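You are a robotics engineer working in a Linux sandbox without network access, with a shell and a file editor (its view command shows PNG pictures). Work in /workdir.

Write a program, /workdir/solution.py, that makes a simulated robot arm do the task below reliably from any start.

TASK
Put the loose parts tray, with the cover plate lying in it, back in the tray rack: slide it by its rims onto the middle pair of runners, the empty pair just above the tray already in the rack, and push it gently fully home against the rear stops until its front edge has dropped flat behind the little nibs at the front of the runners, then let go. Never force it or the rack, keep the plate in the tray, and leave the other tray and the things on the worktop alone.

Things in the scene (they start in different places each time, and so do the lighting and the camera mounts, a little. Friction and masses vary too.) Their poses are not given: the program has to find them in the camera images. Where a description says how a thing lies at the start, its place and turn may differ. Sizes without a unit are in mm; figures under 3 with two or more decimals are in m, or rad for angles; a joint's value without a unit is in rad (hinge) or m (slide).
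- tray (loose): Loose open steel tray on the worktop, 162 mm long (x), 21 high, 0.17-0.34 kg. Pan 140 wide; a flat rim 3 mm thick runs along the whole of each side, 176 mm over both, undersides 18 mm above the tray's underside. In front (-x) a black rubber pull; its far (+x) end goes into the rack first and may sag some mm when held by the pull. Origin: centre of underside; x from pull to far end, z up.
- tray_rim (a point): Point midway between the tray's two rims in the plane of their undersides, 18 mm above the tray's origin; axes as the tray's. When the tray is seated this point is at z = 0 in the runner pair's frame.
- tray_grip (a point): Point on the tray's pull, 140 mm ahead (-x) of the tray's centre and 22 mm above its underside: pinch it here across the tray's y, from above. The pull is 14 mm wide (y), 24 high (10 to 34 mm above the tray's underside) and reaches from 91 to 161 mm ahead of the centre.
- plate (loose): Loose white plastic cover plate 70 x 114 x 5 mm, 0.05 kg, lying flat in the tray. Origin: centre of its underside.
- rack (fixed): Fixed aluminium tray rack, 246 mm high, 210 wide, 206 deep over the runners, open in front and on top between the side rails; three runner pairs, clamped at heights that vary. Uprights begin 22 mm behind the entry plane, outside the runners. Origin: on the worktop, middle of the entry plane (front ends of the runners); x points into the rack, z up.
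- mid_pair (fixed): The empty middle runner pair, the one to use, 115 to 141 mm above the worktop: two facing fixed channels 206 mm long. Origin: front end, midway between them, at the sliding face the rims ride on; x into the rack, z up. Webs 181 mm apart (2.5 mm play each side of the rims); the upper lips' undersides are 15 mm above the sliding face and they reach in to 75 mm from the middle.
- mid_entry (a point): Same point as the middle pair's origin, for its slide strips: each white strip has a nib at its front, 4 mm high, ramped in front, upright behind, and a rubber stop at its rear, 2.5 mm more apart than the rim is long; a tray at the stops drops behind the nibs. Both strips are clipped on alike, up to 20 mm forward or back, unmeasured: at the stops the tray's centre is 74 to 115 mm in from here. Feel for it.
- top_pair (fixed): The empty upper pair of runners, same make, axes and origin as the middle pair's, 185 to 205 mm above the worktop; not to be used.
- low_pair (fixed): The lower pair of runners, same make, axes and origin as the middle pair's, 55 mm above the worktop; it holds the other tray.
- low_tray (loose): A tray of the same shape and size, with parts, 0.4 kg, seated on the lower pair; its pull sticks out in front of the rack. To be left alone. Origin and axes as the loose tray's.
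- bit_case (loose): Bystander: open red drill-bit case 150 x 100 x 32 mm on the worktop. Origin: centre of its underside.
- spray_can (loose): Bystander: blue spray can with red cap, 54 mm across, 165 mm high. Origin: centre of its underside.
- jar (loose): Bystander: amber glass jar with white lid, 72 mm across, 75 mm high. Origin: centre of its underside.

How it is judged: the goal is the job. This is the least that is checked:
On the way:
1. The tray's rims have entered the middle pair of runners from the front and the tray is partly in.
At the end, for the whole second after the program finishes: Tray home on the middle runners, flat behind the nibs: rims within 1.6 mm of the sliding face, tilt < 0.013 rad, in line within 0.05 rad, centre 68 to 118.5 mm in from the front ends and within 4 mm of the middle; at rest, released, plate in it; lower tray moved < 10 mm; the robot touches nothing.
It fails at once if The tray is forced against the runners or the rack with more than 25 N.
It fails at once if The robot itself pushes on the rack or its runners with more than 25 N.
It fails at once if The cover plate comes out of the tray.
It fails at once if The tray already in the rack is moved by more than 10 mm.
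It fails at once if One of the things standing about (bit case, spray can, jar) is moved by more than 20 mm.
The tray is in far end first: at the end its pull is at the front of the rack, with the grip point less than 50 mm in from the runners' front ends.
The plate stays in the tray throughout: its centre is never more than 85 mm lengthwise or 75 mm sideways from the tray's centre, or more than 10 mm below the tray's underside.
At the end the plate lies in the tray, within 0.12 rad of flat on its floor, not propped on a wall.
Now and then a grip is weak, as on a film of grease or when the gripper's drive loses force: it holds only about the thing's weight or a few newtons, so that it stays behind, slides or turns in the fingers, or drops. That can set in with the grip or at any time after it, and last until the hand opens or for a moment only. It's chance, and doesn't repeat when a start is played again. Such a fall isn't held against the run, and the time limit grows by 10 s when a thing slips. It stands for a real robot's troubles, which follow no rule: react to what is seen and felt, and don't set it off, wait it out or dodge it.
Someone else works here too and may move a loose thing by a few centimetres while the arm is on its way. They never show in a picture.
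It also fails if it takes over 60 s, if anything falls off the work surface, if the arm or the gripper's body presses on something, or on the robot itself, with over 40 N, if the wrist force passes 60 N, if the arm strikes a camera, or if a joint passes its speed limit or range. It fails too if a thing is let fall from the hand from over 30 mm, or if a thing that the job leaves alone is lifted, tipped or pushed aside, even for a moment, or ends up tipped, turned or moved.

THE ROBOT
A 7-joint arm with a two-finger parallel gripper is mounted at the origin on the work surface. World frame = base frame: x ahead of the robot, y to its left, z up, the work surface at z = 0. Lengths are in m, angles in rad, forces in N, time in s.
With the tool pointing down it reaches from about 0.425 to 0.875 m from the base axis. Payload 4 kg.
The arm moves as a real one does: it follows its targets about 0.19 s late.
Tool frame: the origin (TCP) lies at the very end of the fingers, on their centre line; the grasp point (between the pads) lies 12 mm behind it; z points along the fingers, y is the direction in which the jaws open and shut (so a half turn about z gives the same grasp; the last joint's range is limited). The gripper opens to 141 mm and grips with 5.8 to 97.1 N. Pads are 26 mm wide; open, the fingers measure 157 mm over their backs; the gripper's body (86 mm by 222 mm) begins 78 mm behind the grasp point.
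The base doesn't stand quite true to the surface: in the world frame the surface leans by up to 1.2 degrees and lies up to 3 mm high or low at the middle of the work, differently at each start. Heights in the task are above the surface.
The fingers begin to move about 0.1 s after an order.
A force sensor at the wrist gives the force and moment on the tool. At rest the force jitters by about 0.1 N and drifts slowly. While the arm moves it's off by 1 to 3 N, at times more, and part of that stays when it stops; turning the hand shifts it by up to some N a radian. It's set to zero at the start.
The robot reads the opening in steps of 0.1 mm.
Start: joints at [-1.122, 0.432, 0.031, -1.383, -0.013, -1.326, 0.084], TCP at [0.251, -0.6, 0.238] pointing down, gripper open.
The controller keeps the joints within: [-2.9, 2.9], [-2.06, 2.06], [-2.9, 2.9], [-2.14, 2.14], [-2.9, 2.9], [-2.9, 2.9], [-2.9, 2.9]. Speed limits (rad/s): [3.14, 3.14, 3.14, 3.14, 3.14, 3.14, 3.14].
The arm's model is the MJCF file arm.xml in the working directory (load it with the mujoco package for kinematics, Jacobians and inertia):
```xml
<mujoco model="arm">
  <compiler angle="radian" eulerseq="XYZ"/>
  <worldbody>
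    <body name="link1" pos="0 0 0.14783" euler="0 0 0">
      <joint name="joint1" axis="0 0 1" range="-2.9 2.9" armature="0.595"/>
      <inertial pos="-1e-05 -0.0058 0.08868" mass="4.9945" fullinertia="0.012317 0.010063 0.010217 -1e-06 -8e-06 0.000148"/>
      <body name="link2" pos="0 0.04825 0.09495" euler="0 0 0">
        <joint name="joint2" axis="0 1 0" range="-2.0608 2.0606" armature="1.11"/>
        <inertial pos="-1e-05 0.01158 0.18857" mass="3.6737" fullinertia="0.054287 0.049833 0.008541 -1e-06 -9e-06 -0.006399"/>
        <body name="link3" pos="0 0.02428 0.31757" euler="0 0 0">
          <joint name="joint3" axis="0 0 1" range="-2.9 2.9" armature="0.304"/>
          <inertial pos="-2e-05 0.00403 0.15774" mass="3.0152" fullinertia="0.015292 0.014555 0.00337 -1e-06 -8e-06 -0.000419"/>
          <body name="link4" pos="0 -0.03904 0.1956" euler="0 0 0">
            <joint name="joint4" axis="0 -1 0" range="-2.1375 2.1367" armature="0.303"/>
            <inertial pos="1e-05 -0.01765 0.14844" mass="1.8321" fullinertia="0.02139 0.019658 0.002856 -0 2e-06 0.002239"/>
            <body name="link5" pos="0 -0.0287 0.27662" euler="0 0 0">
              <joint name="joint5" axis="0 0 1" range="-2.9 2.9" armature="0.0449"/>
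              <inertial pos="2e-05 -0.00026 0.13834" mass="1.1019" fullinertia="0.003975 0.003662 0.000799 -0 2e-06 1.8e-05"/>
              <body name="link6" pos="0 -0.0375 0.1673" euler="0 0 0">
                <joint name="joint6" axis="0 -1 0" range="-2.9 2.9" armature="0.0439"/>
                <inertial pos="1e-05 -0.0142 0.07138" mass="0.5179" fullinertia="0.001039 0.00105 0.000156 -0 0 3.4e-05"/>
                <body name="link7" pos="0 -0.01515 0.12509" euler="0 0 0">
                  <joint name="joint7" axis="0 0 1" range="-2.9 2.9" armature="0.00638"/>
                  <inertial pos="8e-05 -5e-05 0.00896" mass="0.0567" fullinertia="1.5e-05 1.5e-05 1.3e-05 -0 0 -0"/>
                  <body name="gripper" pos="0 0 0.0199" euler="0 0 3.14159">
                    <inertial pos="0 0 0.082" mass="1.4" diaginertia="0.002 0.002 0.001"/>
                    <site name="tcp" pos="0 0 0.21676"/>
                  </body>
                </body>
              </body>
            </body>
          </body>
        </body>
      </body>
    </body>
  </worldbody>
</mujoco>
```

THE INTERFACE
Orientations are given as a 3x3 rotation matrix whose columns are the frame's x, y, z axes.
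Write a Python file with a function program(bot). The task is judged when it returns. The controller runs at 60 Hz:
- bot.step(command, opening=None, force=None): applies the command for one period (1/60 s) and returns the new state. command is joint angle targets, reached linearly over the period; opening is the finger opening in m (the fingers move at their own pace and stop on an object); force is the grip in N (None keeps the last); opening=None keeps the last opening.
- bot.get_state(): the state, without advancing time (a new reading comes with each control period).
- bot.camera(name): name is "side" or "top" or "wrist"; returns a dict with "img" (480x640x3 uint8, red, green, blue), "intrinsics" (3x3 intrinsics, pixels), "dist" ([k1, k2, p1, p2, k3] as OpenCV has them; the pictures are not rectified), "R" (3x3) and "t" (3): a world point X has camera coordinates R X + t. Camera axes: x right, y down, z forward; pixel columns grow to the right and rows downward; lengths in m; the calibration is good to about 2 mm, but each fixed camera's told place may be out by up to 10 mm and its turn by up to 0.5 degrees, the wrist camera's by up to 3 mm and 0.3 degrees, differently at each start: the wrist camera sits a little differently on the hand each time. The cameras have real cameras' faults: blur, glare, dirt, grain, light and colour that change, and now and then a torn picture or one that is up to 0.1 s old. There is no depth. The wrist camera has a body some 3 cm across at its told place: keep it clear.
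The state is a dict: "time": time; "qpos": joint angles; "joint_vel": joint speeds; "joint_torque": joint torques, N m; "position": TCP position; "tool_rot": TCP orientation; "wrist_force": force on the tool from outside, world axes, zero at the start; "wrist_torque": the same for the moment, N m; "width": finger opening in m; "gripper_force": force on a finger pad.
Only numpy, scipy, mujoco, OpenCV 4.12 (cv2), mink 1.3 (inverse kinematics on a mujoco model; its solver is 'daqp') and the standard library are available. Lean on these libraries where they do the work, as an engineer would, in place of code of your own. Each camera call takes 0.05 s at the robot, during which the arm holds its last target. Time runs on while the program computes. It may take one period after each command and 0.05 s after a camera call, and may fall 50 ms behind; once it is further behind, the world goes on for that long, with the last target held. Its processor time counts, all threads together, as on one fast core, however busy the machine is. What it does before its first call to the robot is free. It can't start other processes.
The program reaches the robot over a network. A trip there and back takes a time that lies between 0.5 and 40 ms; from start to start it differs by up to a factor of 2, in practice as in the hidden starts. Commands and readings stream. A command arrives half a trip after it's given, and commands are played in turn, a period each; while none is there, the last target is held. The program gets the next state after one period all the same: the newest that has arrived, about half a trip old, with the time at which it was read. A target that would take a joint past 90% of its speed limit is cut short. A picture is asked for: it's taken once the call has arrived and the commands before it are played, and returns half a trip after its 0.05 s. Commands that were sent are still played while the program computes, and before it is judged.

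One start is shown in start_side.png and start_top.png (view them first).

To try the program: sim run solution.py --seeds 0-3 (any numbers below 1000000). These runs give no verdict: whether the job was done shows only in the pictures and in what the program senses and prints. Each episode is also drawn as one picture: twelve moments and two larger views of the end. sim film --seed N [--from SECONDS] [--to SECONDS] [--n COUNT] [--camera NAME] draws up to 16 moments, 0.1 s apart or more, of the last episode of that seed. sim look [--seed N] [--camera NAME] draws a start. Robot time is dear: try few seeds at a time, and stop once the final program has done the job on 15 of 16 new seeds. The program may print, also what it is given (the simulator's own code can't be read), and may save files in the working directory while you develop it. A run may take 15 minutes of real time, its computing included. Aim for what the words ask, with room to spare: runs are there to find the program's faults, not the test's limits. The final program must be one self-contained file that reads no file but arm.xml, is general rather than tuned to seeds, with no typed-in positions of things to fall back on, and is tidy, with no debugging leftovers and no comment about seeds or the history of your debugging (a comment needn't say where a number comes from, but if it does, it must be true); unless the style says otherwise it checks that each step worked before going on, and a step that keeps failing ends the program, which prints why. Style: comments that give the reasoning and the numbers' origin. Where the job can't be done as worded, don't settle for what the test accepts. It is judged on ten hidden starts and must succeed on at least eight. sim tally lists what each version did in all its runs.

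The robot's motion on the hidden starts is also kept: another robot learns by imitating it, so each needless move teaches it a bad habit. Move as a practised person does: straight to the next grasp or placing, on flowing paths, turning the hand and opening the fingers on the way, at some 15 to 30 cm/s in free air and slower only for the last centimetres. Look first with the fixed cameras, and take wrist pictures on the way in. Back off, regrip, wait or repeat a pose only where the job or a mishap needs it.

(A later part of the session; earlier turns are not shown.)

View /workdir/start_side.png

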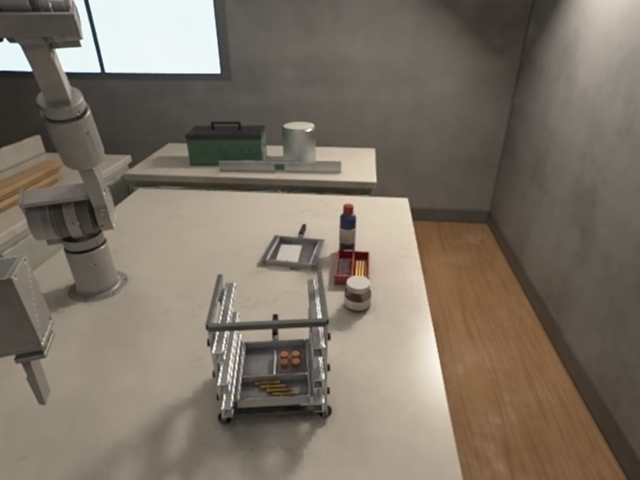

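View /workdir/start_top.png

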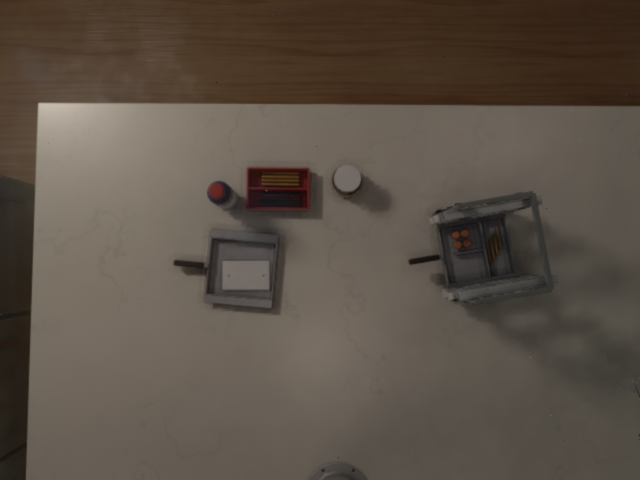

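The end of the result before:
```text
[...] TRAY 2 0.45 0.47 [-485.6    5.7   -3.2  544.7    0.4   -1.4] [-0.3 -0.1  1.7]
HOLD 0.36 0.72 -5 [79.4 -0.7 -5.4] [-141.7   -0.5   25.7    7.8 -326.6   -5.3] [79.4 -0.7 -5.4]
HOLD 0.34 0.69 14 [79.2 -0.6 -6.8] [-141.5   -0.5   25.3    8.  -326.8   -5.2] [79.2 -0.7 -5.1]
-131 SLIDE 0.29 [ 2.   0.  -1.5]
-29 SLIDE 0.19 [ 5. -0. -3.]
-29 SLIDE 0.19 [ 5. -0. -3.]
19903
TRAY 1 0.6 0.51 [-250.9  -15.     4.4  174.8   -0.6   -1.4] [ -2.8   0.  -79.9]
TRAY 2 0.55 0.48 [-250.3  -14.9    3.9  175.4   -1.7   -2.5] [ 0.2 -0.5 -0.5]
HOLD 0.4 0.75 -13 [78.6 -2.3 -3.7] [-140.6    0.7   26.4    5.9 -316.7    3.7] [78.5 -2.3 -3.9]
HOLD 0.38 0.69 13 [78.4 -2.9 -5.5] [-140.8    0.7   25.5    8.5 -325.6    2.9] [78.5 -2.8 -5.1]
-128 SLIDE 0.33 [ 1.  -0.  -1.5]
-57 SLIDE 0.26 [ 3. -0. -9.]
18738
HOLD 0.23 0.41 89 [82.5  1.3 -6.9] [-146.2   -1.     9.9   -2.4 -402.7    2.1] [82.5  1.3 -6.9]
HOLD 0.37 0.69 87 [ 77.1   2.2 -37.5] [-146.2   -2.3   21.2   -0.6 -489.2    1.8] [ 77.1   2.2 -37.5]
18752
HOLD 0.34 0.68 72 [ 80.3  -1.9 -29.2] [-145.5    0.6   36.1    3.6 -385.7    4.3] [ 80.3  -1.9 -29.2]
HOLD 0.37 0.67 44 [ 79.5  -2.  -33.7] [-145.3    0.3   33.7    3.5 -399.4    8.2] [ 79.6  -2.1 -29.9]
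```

```bash
cd /workdir && cat -n solution.py | sed -n 1,560p
```

```bash
cd /workdir && cat devtail.py; echo ------; cat rp.py; echo -----; cat m.py; echo ----; cat ed.py; sim tally
```

```text
     1	"""Slide the loose parts tray onto the middle runners of the rack and seat it.
     2	
     3	1. The fixed cameras find the tray, the rack and the things standing about.
     4	2. On its way to the tray the hand passes over the rack, and box models of the rack and the
     5	   tray are fitted to the edges in the wrist pictures. The rack has to be measured then: once
     6	   the tray is held, its far end and the runners' mouths are out of the wrist camera's view.
     7	3. The same camera measures how the tray hangs in the fingers, so the error in the camera's
     8	   told place cancels between tray and rack.
     9	4. The rims enter in the middle of the channels' height and are then lowered onto the nibs.
    10	   The stops, and the drop behind the nibs, are found by feel.
    11	
    12	Poses are 4x4 matrices; "coords" are (x, y, z, yaw, pitch, roll). The hand frame sits at the
    13	grasp point, with x towards the wrist camera and z from the fingers to the wrist, so an upright
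    14	hand has the axes of a level tray. The lane frame is the rack's, raised to the height of a
    15	seated tray's origin.
    16	"""
    17	import itertools
    18	import time
    19	from collections import deque
    20	
    21	import cv2
    22	import mink
    23	import mujoco
    24	import numpy as np
    25	from numpy.linalg import inv, norm
    26	from scipy import fft
    27	from scipy.interpolate import BSpline, CubicSpline
    28	from scipy.signal import fftconvolve
    29	from scipy.spatial.transform import Rotation
    30	
    31	cv2.setNumThreads(1)  # the time of all threads is charged, so more of them gain nothing
    32	
    33	DT = 1 / 60
    34	MM = 1e-3
    35	
    36	
    37	class GiveUp(Exception):
    38	    """The job can't go on; the text says why."""
    39	
    40	
    41	# ------------------------------------------------------------------------------------ geometry
    42	
    43	def pose(x=0., y=0., z=0., yaw=0., pitch=0., roll=0.):
    44	    T = np.eye(4)
    45	    T[:3, :3] = Rotation.from_euler('ZYX', [yaw, pitch, roll]).as_matrix()
    46	    T[:3, 3] = x, y, z
    47	    return T
    48	
    49	
    50	def coords(T):
    51	    """Inverse of pose(). Yaw is cut at +90 degrees, a heading that this job never needs."""
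    52	    yaw, pitch, roll = Rotation.from_matrix(T[:3, :3]).as_euler('ZYX')
    53	    return np.r_[T[:3, 3], yaw - 2 * np.pi * (yaw > np.pi / 2), pitch, roll]
    54	
    55	
    56	def nudge(v, pivot=np.zeros(3)):
    57	    """Pose of a shift v[:3] and a turn v[3:] (a rotation vector) about a pivot."""
    58	    T = np.eye(4)
    59	    T[:3, :3] = cv2.Rodrigues(np.array(v[3:6], float))[0]
    60	    T[:3, 3] = v[:3] + pivot - T[:3, :3] @ pivot
    61	    return T
    62	
    63	
    64	def moved(T, points):
    65	    return np.asarray(points) @ T[:3, :3].T + T[:3, 3]
    66	
    67	
    68	def raised(at, dz):
    69	    return at + np.r_[0, 0, dz, 0, 0, 0]
    70	
    71	
    72	def span(reach, step):
    73	    return np.arange(-reach, reach + step / 2, step)
    74	
    75	
    76	def mirrored(x0, x1, y0, y1, z0, z1):
    77	    """A box and its mirror image in y, each as [low corner, high corner]."""
    78	    return [[[x0, y0, z0], [x1, y1, z1]], [[x0, -y1, z0], [x1, -y0, z1]]]
    79	
    80	
    81	def corners(box):
    82	    return np.array(list(itertools.product(*np.transpose(box))))
    83	
    84	
    85	TCP_IN_HAND = pose(z=-12 * MM, roll=np.pi)
    86	HALF = 81 * MM  # half the tray's length
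    87	RIM = 18 * MM   # the rims' undersides above the tray's origin
    88	TRAY_BOXES = MM * np.array([[[-161, -7, 10], [-91, 7, 34]], [[-81, -70, 0], [81, 70, 21]]]
    89	                           + mirrored(-81, 81, 67, 88, 18, 21))  # pull, pan, rims
    90	
    91	
    92	def rack_boxes(shape):
    93	    """The lower tray and the rack; shape is (middle height, top height, lower tray's x and y).
    94	
    95	    The sizes of rails, uprights, webs and lips are as fitted to wrist pictures.
    96	    """
    97	    mid, top, low_x, low_y = shape
    98	    boxes = (mirrored(22, 177, 94, 103, 234.5, 246) + [[[171.7, -98, 235.5], [182.3, 98, 246]]]
    99	             + mirrored(23, 42, 94, 101.7, 15, 234.5) + mirrored(157, 176, 94, 101.7, 15, 234.5))
   100	    for h in (55, mid / MM, top / MM):
   101	        boxes += (mirrored(0, 206, 75.5, 94, h + 15, h + 16.5)
   102	                  + mirrored(0, 206, 90.5, 94, h - 4.5, h + 16.5)
   103	                  + mirrored(0, 206, 75.5, 94, h - 4.5, h - 3))
   104	    return np.vstack([TRAY_BOXES + [low_x, low_y, 55 * MM - RIM], MM * np.array(boxes)])
   105	
   106	
   107	class Model:
   108	    """Points along the outside edges of a union of boxes, the first of which is a tray's pull.
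   109	
   110	    boxes is a function of some shape numbers. shade adds lines, in that tray's frame, that
   111	    border the dark inside of its pan. These and the pull's edges are "polar": their dark side
   112	    is known, which helps to tell them from the edges of cast shadows.
   113	    """
   114	
   115	    def __init__(self, boxes, shape, shape_sigma, spacing, shade):
   116	        self.boxes, self.shape, self.shape_sigma = boxes, np.array(shape), np.array(shape_sigma)
   117	        B, eye = boxes(self.shape), np.eye(3)
   118	        rows = []
   119	        for i, axis in itertools.product(range(len(B)), range(3)):
   120	            length = B[i, 1, axis] - B[i, 0, axis]
   121	            count = max(2, round(length / spacing)) if length > 8 * MM else 0
   122	            if (i, axis) == (0, 1):
   123	                count *= 3  # the pull's ends are short, but show best how far along the tray is
   124	            for k, a, b in itertools.product(range(count), (0, 1), (0, 1)):
   125	                rows.append([i, axis, *np.roll([(k + .5) / count, a, b], axis)])
   126	        rows = np.array(rows)
   127	        box, axis, share = rows[:, 0].astype(int), rows[:, 1].astype(int), rows[:, 2:]
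   128	        # A true outside edge has material in just one of the four quarters around it.
   129	        on_edges, filled = B[box, 0] + share * (B[box, 1] - B[box, 0]), 0
   130	        for a, b in itertools.product((-.4 * MM, .4 * MM), repeat=2):
   131	            probe = (on_edges + a * eye[(axis + 1) % 3] + b * eye[(axis + 2) % 3])[:, None]
   132	            filled = filled + ((probe > B[:, 0]) & (probe < B[:, 1])).all(2).any(1)
   133	        box, axis, share = box[filled == 1], axis[filled == 1], share[filled == 1]
   134	        lines = [np.linspace(a, b, round(norm(b - a) / spacing)) for a, b in MM * np.array(shade)]
   135	
   136	        def place(B):
   137	            return np.vstack([B[box, 0] + share * (B[box, 1] - B[box, 0]),
   138	                              np.vstack(lines) + B[0, 0] - TRAY_BOXES[0, 0]])
   139	
   140	        self.base = place(B)
   141	        self.slope = np.reshape([(place(boxes(self.shape + MM * e)) - self.base) / MM
   142	                                 for e in np.eye(len(shape))], (len(shape), *self.base.shape))
   143	        self.along = np.vstack([eye[axis]] + [np.gradient(line, axis=0) / spacing for line in lines])
   144	        self.is_shade = np.arange(len(self.base)) >= len(box)
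   145	        self.polar = self.is_shade.copy()
   146	        self.polar[:len(box)] = box == 0
   147	        self.dark = np.where(self.is_shade[:, None], B[1].mean(0), B[0].mean(0))
   148	
   149	    def points(self, shape):
   150	        return self.base + np.tensordot(shape - self.shape, self.slope, 1)
   151	
   152	    def unhidden(self, shape, eye):
   153	        """Indices of the points that no box hides from an eye in the model's frame (slab test)."""
   154	        X = np.float32(self.points(shape))
   155	        B = np.float32(self.boxes(shape) + [[.2 * MM], [-.2 * MM]])
   156	        near, far = np.float32(0), np.float32(1)
   157	        for a in range(3):
   158	            rate = 1 / (np.float32(eye[a]) - X[:, a] + np.float32(1e-9))
   159	            t0, t1 = (B[:, 0, a, None] - X[:, a]) * rate, (B[:, 1, a, None] - X[:, a]) * rate
   160	            near, far = np.maximum(near, np.minimum(t0, t1)), np.minimum(far, np.maximum(t0, t1))
   161	        return np.flatnonzero(~(near < far).any(0) | self.is_shade)
   162	
   163	
   164	# The dark inside begins at the front wall's top, and elsewhere just above the floor (as
   165	# measured in wrist pictures). The racked tray's dividers leave only the first of these lines.
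   166	SHADE = [[[-80, -62, 21], [-80, 62, 21]], [[79.5, -62, 5], [79.5, 62, 5]],
   167	         [[-70, -68.5, 5], [75, -68.5, 5]], [[-70, 68.5, 5], [75, 68.5, 5]]]
   168	TRAY = Model(lambda shape: TRAY_BOXES, [], [], 4 * MM, SHADE)
   169	# The side lines shift with the light, so the held tray's height is fitted without them.
   170	OUTLINE = Model(lambda shape: TRAY_BOXES, [], [], 2 * MM, SHADE[:1])
   171	# The shape starts in the middle of the task's ranges.
   172	RACK = Model(rack_boxes, [.128, .195, .0945, 0.], [.02, .02, .002, .0015], 6 * MM, SHADE[:1])
   173	
   174	
   175	# -------------------------------------------------------------------------------------- vision
   176	# The long routines are generators, so that they can run in slices between control periods.
   177	
   178	def finish(job):
   179	    """Run a generator to its end and return its result."""
   180	    try:
   181	        while True:
   182	            next(job)
   183	    except StopIteration as stop:
   184	        return stop.value
   185	
   186	
   187	def lookup(image, uv):
   188	    """Interpolated values at an (m, n, 2) array of pixel positions; zero outside the image."""
   189	    return cv2.remap(image, np.float32(uv), None, cv2.INTER_LINEAR)
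   190	
   191	
   192	def gradient(image, blur):
   193	    """The smoothed image and its gradient."""
   194	    image = cv2.GaussianBlur(image, (0, 0), blur)
   195	    return image, cv2.merge([cv2.Sobel(image, cv2.CV_32F, 1, 0, scale=1 / 8),
   196	                             cv2.Sobel(image, cv2.CV_32F, 0, 1, scale=1 / 8)])
   197	
   198	
   199	CRISP = .6      # smoothing for the fixed cameras, whose pictures are sharper than the wrist's
   200	BODY_ROW = 306  # the gripper fills the wrist picture from about this row down
   201	
   202	
   203	class View:
   204	    """A picture with its calibration. `fix` is the fitted error of the camera's told pose."""
   205	
   206	    def __init__(self, name, shot):
   207	        self.name, self.img = name, shot['img']
   208	        self.K, self.dist = np.array(shot['intrinsics']), np.array(shot['dist'])
   209	        self.told, self.fix = np.eye(4), np.zeros(6)
   210	        self.told[:3, :3], self.told[:3, 3] = shot['R'], shot['t']
   211	        self.free = np.zeros(self.img.shape[:2], np.float32)  # 1 where the scene can be seen
   212	        self.free[4:BODY_ROW if name == 'wrist' else -4, 4:-4] = 1
   213	
   214	    @property
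   215	    def extrinsic(self):
   216	        return nudge(self.fix) @ self.told
   217	
   218	    def hide(self, to_camera, boxes):
   219	        """Leave out the parts of the picture that these boxes cover."""
   220	        for box in boxes:
   221	            uv = self.pixels(moved(to_camera, corners(box)))
   222	            cv2.fillConvexPoly(self.free, cv2.convexHull(np.int32(uv.round())), 0)
   223	
   224	    def is_torn(self):
   225	        """A tear is a jump from one row to the next, which the lens's blur rules out otherwise."""
   226	        jump = np.abs(np.diff(np.float32(self.img[:BODY_ROW, ::2, 1]), axis=0))
   227	        lone = (np.maximum(jump[1:-1] - jump[2:] - jump[:-2], 0) ** 2).mean(1)
   228	        return lone.max() > 40 * np.median(lone) + 1
   229	
   230	    def prepare(self, blur=1., faint=.04):
   231	        """blur is the smoothing in pixels; an edge of contrast `faint` per pixel counts half."""
   232	        grey = cv2.cvtColor(np.float32(self.img), cv2.COLOR_RGB2GRAY) / 255
   233	        self.faint = faint
   234	        # Blur mixes light, not grey values: edges sit truest in the roughly linearised picture.
   235	        self.light, self.sharp = gradient(grey * grey, blur)
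   236	        yield
   237	        # For searching: relative contrast, levelled off so that faint edges count as well.
   238	        _, soft = gradient(cv2.log(grey + .03), blur + .4)
   239	        self.soft = soft * (self.free / (cv2.magnitude(*cv2.split(soft)) + .012))[..., None]
   240	        yield
   241	
   242	    def pixels(self, X):
   243	        """Project points given in camera axes (OpenCV's model, without its costly Jacobian)."""
   244	        k1, k2, p1, p2, k3 = self.dist
   245	        depth = np.maximum(X[..., 2], .01)
   246	        x, y = np.clip(X[..., 0] / depth, -1.2, 1.2), np.clip(X[..., 1] / depth, -1.2, 1.2)
   247	        r2 = x * x + y * y
   248	        gain = 1 + r2 * (k1 + r2 * (k2 + r2 * k3)) + 2 * (p1 * y + p2 * x)
   249	        return np.stack([self.K[0, 0] * (x * gain + p2 * r2) + self.K[0, 2],
   250	                         self.K[1, 1] * (y * gain + p1 * r2) + self.K[1, 2]], -1)
   251	
   252	    def on_level(self, uv, z, frame=np.eye(4)):
   253	        """The point, in a frame, that is seen at a pixel and lies at height z in that frame."""
   254	        ray = cv2.undistortPoints(np.array([[uv]], float), self.K, self.dist)[0, 0]
   255	        camera = inv(self.extrinsic @ frame)
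   256	        ray = camera[:3, :3] @ np.r_[ray, 1]
   257	        return camera[:3, 3] + ray * (z - camera[2, 3]) / ray[2]
   258	
   259	    def stay_on(self, old, new):
   260	        """Set `fix` so that a thing at pose new shows where it showed at pose old."""
   261	        error = self.extrinsic @ old @ inv(self.told @ new)
   262	        self.fix = np.r_[error[:3, 3], cv2.Rodrigues(error[:3, :3])[0].ravel()]
   263	
   264	    def unhidden(self, model, T, shape):
   265	        return model.unhidden(shape, inv(self.extrinsic @ T)[:3, 3])
   266	
   267	    def edges(self, model, T, shape, index):
   268	        """Camera coordinates, pixels and picture normals of the model's points `index`."""
   269	        C = self.extrinsic @ T
   270	        X = moved(C, model.points(shape)[index])
   271	        uv = self.pixels(X)
   272	        tangent = self.pixels(X + MM * model.along[index] @ C[:3, :3].T) - uv
   273	        normal = tangent[:, ::-1] * [1, -1] / (norm(tangent, axis=1)[:, None] + 1e-9)
   274	        # On polar edges the normal points from dark to light.
   275	        normal[((uv - self.pixels(moved(C, model.dark[index]))) * normal).sum(1) < 0] *= -1
   276	        return X, uv, normal
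   277	
   278	    def agreement(self, uv, normal, polar):
   279	        """Mean match of the picture's edges to each row of uv; clutter averages out to zero."""
   280	        g, n = lookup(self.soft, uv), np.float32(normal)
   281	        across = g[..., 0] * n[..., 0] + g[..., 1] * n[..., 1]
   282	        along = g[..., 0] * n[..., 1] - g[..., 1] * n[..., 0]
< truncated lines 283-312 >
...f k % 12 == 0:
   313	                index = view.unhidden(model, turned, shape)
   314	                seen[view] = index[::max(1, len(index) // 200)]
   315	            X, uv, normal = view.edges(model, turned, shape, seen[view])
   316	            axes = (view.extrinsic @ turned)[:3, plane].T
   317	            rates = np.float32([(view.pixels(X + MM * a) - uv).ravel() / MM for a in axes])
   318	            for i in range(0, len(shifts), 600):
   319	                tried = np.float32(uv) + (shifts[i:i + 600] @ rates).reshape(-1, *uv.shape)
   320	                scores[i:i + 600] += view.agreement(tried, normal, model.polar[seen[view]]) / len(views)
   321	                yield
   322	        if scores.max() > best[0]:
   323	            best = scores.max(), turned @ pose(*np.insert(shifts[scores.argmax()], axis, 0))
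   324	    return best
   325	
   326	
   327	# Expected errors of the told camera poses: for the fixed ones, about half the task's bounds.
   328	# A shift of the wrist camera is held at zero: it moves rack and held tray alike, and so does no
   329	# harm. Its roll also takes up the error in the hand's own heading, measured at up to 0.015 rad.
   330	FIX_SIGMA = {'top': [.005] * 6, 'side': [.005] * 6, 'wrist': [1e-6] * 3 + [.004, .004, .01]}
   331	PIXEL_SIGMA = 1.5  # generous, since neighbouring points on an edge share their errors
   332	BLEED_SIGMA = .5   # pixels by which the wrist camera's light areas spread into dark ones
   333	
   334	
   335	def fit(views, model, T, shape, sigma, reaches, pivot=np.zeros(3), calibrate=False):
   336	    """Gauss-Newton fit of the model's edges to the views' edges, one pass per entry of reaches.
   337	
   338	    sigma says how far the pose may stray from T, in its own axes and turning about pivot. With
   339	    calibrate, each camera's `fix` is fitted as well. Returns pose, shape and the share of the
   340	    edges that was found.
   341	    """
   342	    fixes = {view.name: view.fix for view in views} if calibrate else {}
   343	    n = 6 + len(shape)
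   344	    slots = {name: slice(n + 6 * i, n + 6 * i + 6) for i, name in enumerate(fixes)}
   345	    sigma = np.concatenate([sigma, model.shape_sigma, *map(FIX_SIGMA.get, fixes), [BLEED_SIGMA]])
   346	    strayed = np.concatenate([np.zeros(6), shape - model.shape, *fixes.values(), [0]])
   347	    seen = {}
   348	    for turn, reach in enumerate(reaches):
   349	        H, b, found = np.diag(sigma ** -2), -strayed / sigma ** 2, 0.
   350	        for view in views:
   351	            if turn % 4 == 0:
   352	                seen[view] = view.unhidden(model, T, shape)
   353	                yield
   354	            X, uv, normal = view.edges(model, T, shape, seen[view])
   355	            free = lookup(view.free, uv[None])[0] > .99
   356	            if free.sum() < 20:
   357	                continue
   358	            X, uv, normal, index = X[free], uv[free], normal[free], seen[view][free]
   359	            offset, contrast = view.edge_offsets(uv, normal, model.polar[index], reach)
   360	            bleed = -np.tanh(contrast / .15) * (view.name == 'wrist')
   361	            offset = offset - bleed * strayed[-1]
   362	            weight = contrast ** 2 / (contrast ** 2 + view.faint ** 2) * np.clip(1 - (offset / reach) ** 2, 0, 1) ** 2
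   363	            found += weight.mean() / len(views)
   364	            # Pixels along the normal per metre that the point moves, in camera and model axes.
   365	            in_camera = np.c_[normal, -(normal * X[:, :2]).sum(1) / X[:, 2]] * view.K[0, 0] / X[:, 2:]
   366	            in_model = in_camera @ (view.extrinsic @ T)[:3, :3]
   367	            J = np.zeros((len(X), len(sigma)))
   368	            J[:, :3], J[:, 3:6] = in_model, np.cross(model.points(shape)[index] - pivot, in_model)
   369	            J[:, 6:n], J[:, -1] = (model.slope[:, index] * in_model).sum(2).T, bleed
   370	            if calibrate:
   371	                J[:, slots[view.name]] = np.c_[in_camera, np.cross(X, in_camera)]
   372	            H += J.T @ (J * weight[:, None]) / PIXEL_SIGMA ** 2
   373	            b += J.T @ (weight * offset) / PIXEL_SIGMA ** 2
   374	            yield
   375	        change = np.linalg.solve(H, b)
   376	        strayed = strayed + change
   377	        T, shape = T @ nudge(change[:6], pivot), shape + change[6:n]
   378	        for view in views if calibrate else ():
   379	            view.fix = strayed[slots[view.name]]
   380	    return T, shape, found
   381	
   382	
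   383	def scan_heights(views, T, shape):
   384	    """Set the top and middle pairs to the heights, within their ranges, that match best."""
   385	    shape = shape.copy()
   386	    for k, low, high in ((1, .184, .206), (0, .114, .142)):
   387	        heights, scores = np.arange(low, high, .5 * MM), 0
   388	        for view in views:
   389	            index = view.unhidden(RACK, T, shape)
   390	            index = index[RACK.slope[k, index, 2] > .5]
   391	            X, _, normal = view.edges(RACK, T, shape, index)
   392	            uv = view.pixels(X + (heights - shape[k])[:, None, None] * (view.extrinsic @ T)[:3, 2])
   393	            scores = scores + len(index) * view.agreement(uv, normal, False)
   394	            yield
   395	        shape[k] = heights[np.argmax(scores)]
   396	    return shape
   397	
   398	
   399	def working_area(top):
   400	    """Pixel corners of the part of the top picture that covers the arm's reach ahead of it."""
   401	    uv = top.pixels(moved(top.extrinsic, corners([[.25, -.6, 0], [.95, .6, 0]])))
   402	    return np.clip([uv.min(0), uv.max(0)], 0, top.img.shape[1::-1]).astype(int)
   403	
   404	
   405	def find_tray_outlines(top, count=5):
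   406	    """Poses on the worktop at which the top picture shows something like a tray's outline.
   407	
   408	    Edge directions are doubled, so that light-to-dark and dark-to-light count alike, and matched
   409	    at half resolution for every heading that the wrist can take with its camera over the tray.
   410	    """
   411	    (u0, v0), (u1, v1) = working_area(top)
   412	    gx, gy = cv2.split(top.soft[v0:v1, u0:u1])
   413	    doubled = cv2.pyrDown(gx * gx - gy * gy) + 1j * cv2.pyrDown(2 * gx * gy)
   414	    size = [fft.next_fast_len(n + 40) for n in doubled.shape]
   415	    spectrum = fft.fft2(doubled, size)
   416	    middle = top.on_level(((u0 + u1) / 2, (v0 + v1) / 2), RIM)
   417	    origin = top.pixels(moved(top.extrinsic, middle))
   418	    best, heading = np.zeros(doubled.shape, np.float32), np.zeros(doubled.shape)
   419	    for yaw in np.radians(np.arange(-145, -19, 5)):
   420	        T = pose(*middle[:2], yaw=yaw)
   421	        index = top.unhidden(TRAY, T, TRAY.shape)
   422	        _, uv, normal = top.edges(TRAY, T, TRAY.shape, index)
   423	        template = np.zeros(size, np.complex64)
   424	        du, dv = np.round((uv - origin) / 2).astype(int).T
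   425	        np.add.at(template, (dv, du), (normal @ [1, 1j]) ** 2 / len(index))
   426	        score = fft.ifft2(spectrum * fft.fft2(template).conj()).real[:len(best), :best.shape[1]]
   427	        heading[score > best] = yaw
   428	        best = np.maximum(best, score)
   429	    poses = []
   430	    for _ in range(count):
   431	        u, v = cv2.minMaxLoc(best)[3]
   432	        poses.append(pose(*top.on_level((u0 + 2 * u, v0 + 2 * v), RIM)[:2], yaw=heading[v, u]))
   433	        # Go on to other places, but leave a strong rival close by its chance.
   434	        away = np.hypot(*np.ogrid[-v:len(best) - v, -u:best.shape[1] - u])
   435	        best *= (away > 3) * np.where(away < 15, .7, 1)
   436	    return poses
   437	
   438	
   439	def holds_parts(top, T):
   440	    """Whether a tray at T has the racked tray's orange and brass parts in it."""
   441	    line = span(.06, .003)
   442	    floor = np.array(list(itertools.product(line, line, [.03])))
   443	    colour = np.log(lookup(top.img, top.pixels(moved(top.extrinsic @ T, floor))[None])[0] + 8.)
   444	    warmth = colour[:, 0] - colour[:, 2]
   445	    return np.percentile(warmth, 97) - np.median(warmth) > .15
   446	
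   447	
   448	def best_of(top, model, guesses, what):
   449	    """The model's best pose near any of the guesses."""
   450	    tried = [finish(search([top], model, T, model.shape, [span(.02, .004)] * 2, span(.07, .07))) for T in guesses]
   451	    score, T = max(tried, key=lambda t: t[0], default=(0, None))
   452	    if score < .2:
   453	        raise GiveUp(f"can't find {what} in the top picture")
   454	    return finish(search([top], model, T, model.shape, [span(.008, .002)] * 2, span(.08, .02)))[1]
   455	
   456	
   457	def find_bystanders(top, known):
   458	    """Pixels of the can's cap, the jar's lid and the bit case's corners.
   459	
   460	    known lists the (model, pose) of things whose part of the picture is left out.
   461	    """
   462	    (u0, v0), (u1, v1) = working_area(top)
   463	    red, green, blue = cv2.split(cv2.log(np.float32(top.img[v0:v1, u0:u1]) + 8))
   464	    vacant = np.ones(red.shape, np.float32)
   465	    for model, T in known:
   466	        uv = top.pixels(moved(top.extrinsic @ T, model.base)) - (u0, v0)
   467	        cv2.fillConvexPoly(vacant, cv2.convexHull(np.int32(uv)), 0)
   468	    height = inv(top.extrinsic)[2, 3]
   469	    u, v = np.meshgrid(*[span(20, 1.)] * 2)
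   470	
   471	    def ring_mean(image, z, inner, outer, factor=1):
   472	        r = np.hypot(u, v) * (height - z) / top.K[0, 0]
   473	        ring = (r >= inner) & (r < outer)
   474	        return fftconvolve(image, np.float32(factor * ring / ring.sum()), 'same')
   475	
   476	    # The case is the largest red patch.
   477	    redness = cv2.GaussianBlur(red - green, (0, 0), 1)
   478	    patch = np.uint8(vacant * (redness - np.median(redness[::4, ::4])) > .35)
   479	    patch = cv2.morphologyEx(patch, cv2.MORPH_CLOSE, np.ones((3, 3), np.uint8))
   480	    patches = [cv2.convexHull(c) for c in cv2.findContours(patch, cv2.RETR_EXTERNAL, cv2.CHAIN_APPROX_SIMPLE)[0]]
   481	    if not patches:
   482	        raise GiveUp("can't make out the things on the worktop")
   483	    case = cv2.boxPoints(cv2.minAreaRect(max(patches, key=cv2.contourArea)))
   484	    cv2.fillConvexPoly(vacant, np.int32(case), 0)
   485	    # The can's cap is a disc much redder than the blue shoulder around it.
   486	    warmth = 2 * red - green - blue
   487	    can = cv2.minMaxLoc(vacant * (ring_mean(warmth, .165, 0, .015) - ring_mean(warmth, .165, .019, .027)))[3]
   488	    cv2.circle(vacant, can, 20, 0, -1)
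   489	    # The jar's lid is a disc whose edge faces its centre all round.
   490	    gx, gy = cv2.split(top.soft[v0:v1, u0:u1])
   491	    angle = 2 * np.arctan2(v, u)
   492	    lid = (ring_mean(gx * gx - gy * gy, .075, .030, .041, np.cos(angle))
   493	           + ring_mean(2 * gx * gy, .075, .030, .041, np.sin(angle)))
   494	    jar = cv2.minMaxLoc(vacant * lid)[3]
   495	    return np.add(can, (u0, v0)), np.add(jar, (u0, v0)), case + (u0, v0)
   496	
   497	
   498	class Scene:
   499	    """What is known of the rack, the loose tray and the things standing about."""
   500	
   501	    def __init__(self, top, side):
   502	        self.top, self.side, self.wrist_fix, self.shape = top, side, np.zeros(6), RACK.shape
   503	        finish(top.prepare(CRISP))
   504	        outlines = find_tray_outlines(top)
   505	        racked = [T @ pose(-RACK.shape[2]) for T in outlines if holds_parts(top, T)]
   506	        self.rack = best_of(top, RACK, racked, 'the rack')
   507	        self.find_tray(top, outlines)
   508	        self.tray_views = []
   509	        self.bystanders = find_bystanders(top, [(RACK, self.rack), (TRAY, self.tray)])
   510	        self.place_obstacles()
   511	
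   512	    @property
   513	    def lane(self):
   514	        return self.rack @ pose(z=self.shape[0] - RIM)
   515	
   516	    def find_tray(self, top, outlines):
   517	        loose = [T for T in outlines if norm((inv(self.rack) @ T)[:2, 3] - RACK.shape[2:]) > .15]
   518	        self.tray = best_of(top, TRAY, loose, 'the tray')
   519	
   520	    def lying(self, T):
   521	        """The pose flat on the worktop below T. The rack shows how the worktop leans."""
   522	        x, y, _, yaw = coords(inv(self.rack) @ T)[:4]
   523	        return self.rack @ pose(x, y, 0, yaw)
   524	
   525	    def place_obstacles(self):
   526	        """Fill the bystanders with spheres (x, y, z, radius), and add the rack's front and top."""
   527	        can, jar, case = self.bystanders
   528	        can, jar = self.top.on_level(can, .165, self.rack)[:2], self.top.on_level(jar, .075, self.rack)[:2]
   529	        a, b, _, d = [self.top.on_level(corner, .032, self.rack)[:2] for corner in case]
   530	        things = [[*can, z, .027] for z in np.linspace(.027, .112, 10)]
   531	        things += [[*can, z, .018] for z in np.linspace(.13, .152, 4)]  # the cap is narrower
   532	        things += [[*jar, .039, .036]]
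   533	        things += [[*jar + .028 * np.array([np.cos(t), np.sin(t)]), .067, .009] for t in np.arange(16) * np.pi / 8]
   534	        things += [[*a + s * (b - a) + t * (d - a), .016, .017]
   535	                   for s, t in itertools.product(np.linspace(.1, .9, 6), repeat=2)]
   536	        X = RACK.points(self.shape)
   537	        X = X[(X[:, 0] < .025) | (X[:, 2] > .24)][::3]
   538	        strips = [[-.02, y, self.shape[0]] for y in (-.09, -.075, .075, .09)]  # as far out as they may be
   539	        spheres = np.vstack([things, np.c_[np.vstack([X, strips]), np.full(len(X) + 4, MM)]])
   540	        self.obstacles = np.c_[moved(self.rack, spheres[:, :3]), spheres[:, 3]]
   541	        self.things = self.obstacles[:len(things)]
   542	
   543	    def fit_rack(self, views, T, reaches):
   544	        self.rack, self.shape, found = yield from fit(
   545	            views, RACK, T, self.shape, [.01, .01, .005, .012, .012, .03], reaches, np.r_[.1, 0, 0], True)
   546	        return found
   547	
   548	    def measure_heights(self):
   549	        """From above, a runner's upper and lower lips look alike; the side camera tells them apart."""
   550	        yield from self.side.prepare(CRISP)
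   551	        _, seen = yield from search([self.side], RACK, self.rack, self.shape, [span(.04, .002)] * 2, span(.015, .015), 0)
   552	        self.side.stay_on(seen, self.rack)
   553	        for reaches in ((3, 3, 2), (2, 2, 2)):
   554	            self.shape = yield from scan_heights([self.side], self.rack, self.shape)
   555	            yield from self.fit_rack([self.top, self.side], self.rack, reaches)
   556	
   557	    def measure_rack(self, views):
   558	        """Fit the rack, and the cameras' errors, to the wrist views and the fixed ones together."""
   559	        fixed, first_guess, tray_guess = [self.top, self.side], self.rack, self.top.told @ self.tray
   560	        for view in views:
```

```text

import sys; sys.path.insert(0,'/workdir')
from devlog import Log
np.set_printoptions(linewidth=200,suppress=True,precision=1)
_program=program
def program(bot):
    b=Log(bot)
    try: _program(b)
    finally: b.save()
------
import pickle,glob,sys,cv2,numpy as np
exec(open('solution.py').read())
np.set_printoptions(linewidth=200,suppress=True,precision=1)
def load(f):
    st,sh,no=pickle.load(open(glob.glob(f'data/log_{f}*')[0],'rb'));V=[];mount=None
    for n,c,a,b,k in sh:
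        v=View(n,c);v.a,v.b,v.k=a,b,k
        if n=='wrist':
            T=np.eye(4);T[:3,:3],T[:3,3]=b['tool_rot'],b['position']
            if mount is None: mount=v.told@T@inv(TCP_IN_HAND)
            v.mount=mount;v.hand=inv(v.told)@mount;half=b['width']/2;v.hide(mount,mirrored(-.015, .015, half - .002, half + .012, -.016, .08))
        finish(v.prepare());V.append(v)
    return st,V
def overlay(v,m,T,shape,box=(100,600,0,320),z=2,reach=2.5):
    x0,x1,y0,y1=box;im=v.img[y0:y1,x0:x1,::-1].astype(np.float32);im=np.clip((im-np.percentile(im,.5))/(np.percentile(im,99.5)-np.percentile(im,.5))*255,0,255).astype(np.uint8)
    im=cv2.resize(im,None,fx=z,fy=z,interpolation=cv2.INTER_CUBIC);i=v.unhidden(m,T,shape)
    X,u,n=v.edges(m,T,shape,i);k=lookup(v.free,u[None])[0]>.99;u,n=u[k],n[k];r,c=v.edge_offsets(u,n,m.polar[i][k],reach);w=c**2/(c**2+.04**2)*np.clip(1-(r/reach)**2,0,1)**2
    for a,ww in zip(u,w): cv2.circle(im,tuple(np.round(((a-[x0,y0]+.5)*z-.5)*16).astype(int)),14,(0,int(255*min(1,2*ww)),int(255*min(1,2-2*ww))),-1,cv2.LINE_AA,4)
    return im
def grid(ims,c):
    ims=ims+[ims[0]*0]*(-len(ims)%c);cv2.imwrite('pics/z.png',np.vstack([np.hstack(ims[i:i+c]) for i in range(0,len(ims),c)]))
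-----
from rp import *
for f,gx,fx,lane in [('19933',-.125,[3.3,-6.3,-12],[450.3,-63.3,122.4,-1794.5,12.9,-5,136.9,199.7]),('19907',-.152,[1.6,-3.3,-13.1],[569.6,-168.9,121,-1547.2,4.1,-18.9,135.8,201.7]),('19910',-.143,[4.5,3.6,-5],[426.1,-251.8,106.7,-1754.1,18.7,1.5,129.6,193.1]),('19903',-.143,[1.8,-4.4,-12.9],[602.3,-124.7,104.1,-1364.3,4.5,17,122.9,192.7])]:
    st,V=load(f);print(f);lane=np.array(lane)*MM;shape=np.r_[lane[6:],.095,0];L=pose(*lane[:6]);R=L@pose(z=RIM-shape[0])
    W=[v for v in V[7:] if v.name=='wrist'];h=None
    for v in W: v.fix=np.r_[0,0,0,fx]*MM
    S=Scene.__new__(Scene);S.rack=R;S.tray_views=[];k=[i for i,v in enumerate(W) if v.b['width']<.02][0];S.tray=W[k-1].hand@inv(grip_pose(gx))
    for v in [v for v in W[:k] if v.hand[2,3]<.21]:
        if not v.is_torn(): finish(S.measure_tray(v))
    for v in W[k:]:
        x=(inv(L)@v.hand)[0,3]
        if x>-.2:
            b=rack_boxes(shape);v.hide(v.extrinsic@R,b[b[:,0,2]>shape[0]]+[[-2*MM],[2*MM]]);v.told=v.mount;print(round(x*1e3),end=' ');finish(measure_slide(v,h))
        else:
            v.told=v.mount
            if h is None: h=inv(nudge(v.fix)@v.mount)@v.mount@inv(grip_pose(gx)@pose(pitch=-SAG))
            h=finish(measure_hold(v,h))
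for f in ('18738','18752'):
    st,V=load(f);print(f);h=inv(grip_pose())
    for v in V[9:11]: v.told=v.mount;h=finish(measure_hold(v,h))
----
def rep(a,b):
    global s
    assert s.count(a)==1,(s.count(a),a)
    s=s.replace(a,b)
def between(a,b,new):
    global s
    i=s.index(a);j=s.index(b,i);s=s[:i]+new+s[j:]
s=open('solution.py').read()
def save(): open('solution.py','w').write(s)
version 1, cap.py: 8 runs, on seeds 0-7; peak wrist force 1 N, highest fall 0 mm, largest shift of a thing to be left alone 0 mm
version 2, survey.py: 1 runs, on seeds 7; peak wrist force 5 N, highest fall 0 mm, largest shift of a thing to be left alone 42 mm
version 3, dev.py: 3 runs, on seeds 0-2; peak wrist force 20 N, highest fall 13 mm, largest shift of a thing to be left alone 0 mm
version 4, dev.py: 2 runs, on seeds 1-2; peak wrist force 3 N, highest fall 0 mm, largest shift of a thing to be left alone 0 mm
version 5, dev.py: 4 runs, on seeds 0-3; peak wrist force 9 N, highest fall 1 mm, largest shift of a thing to be left alone 0 mm
The program as it stands hasn't run.
```

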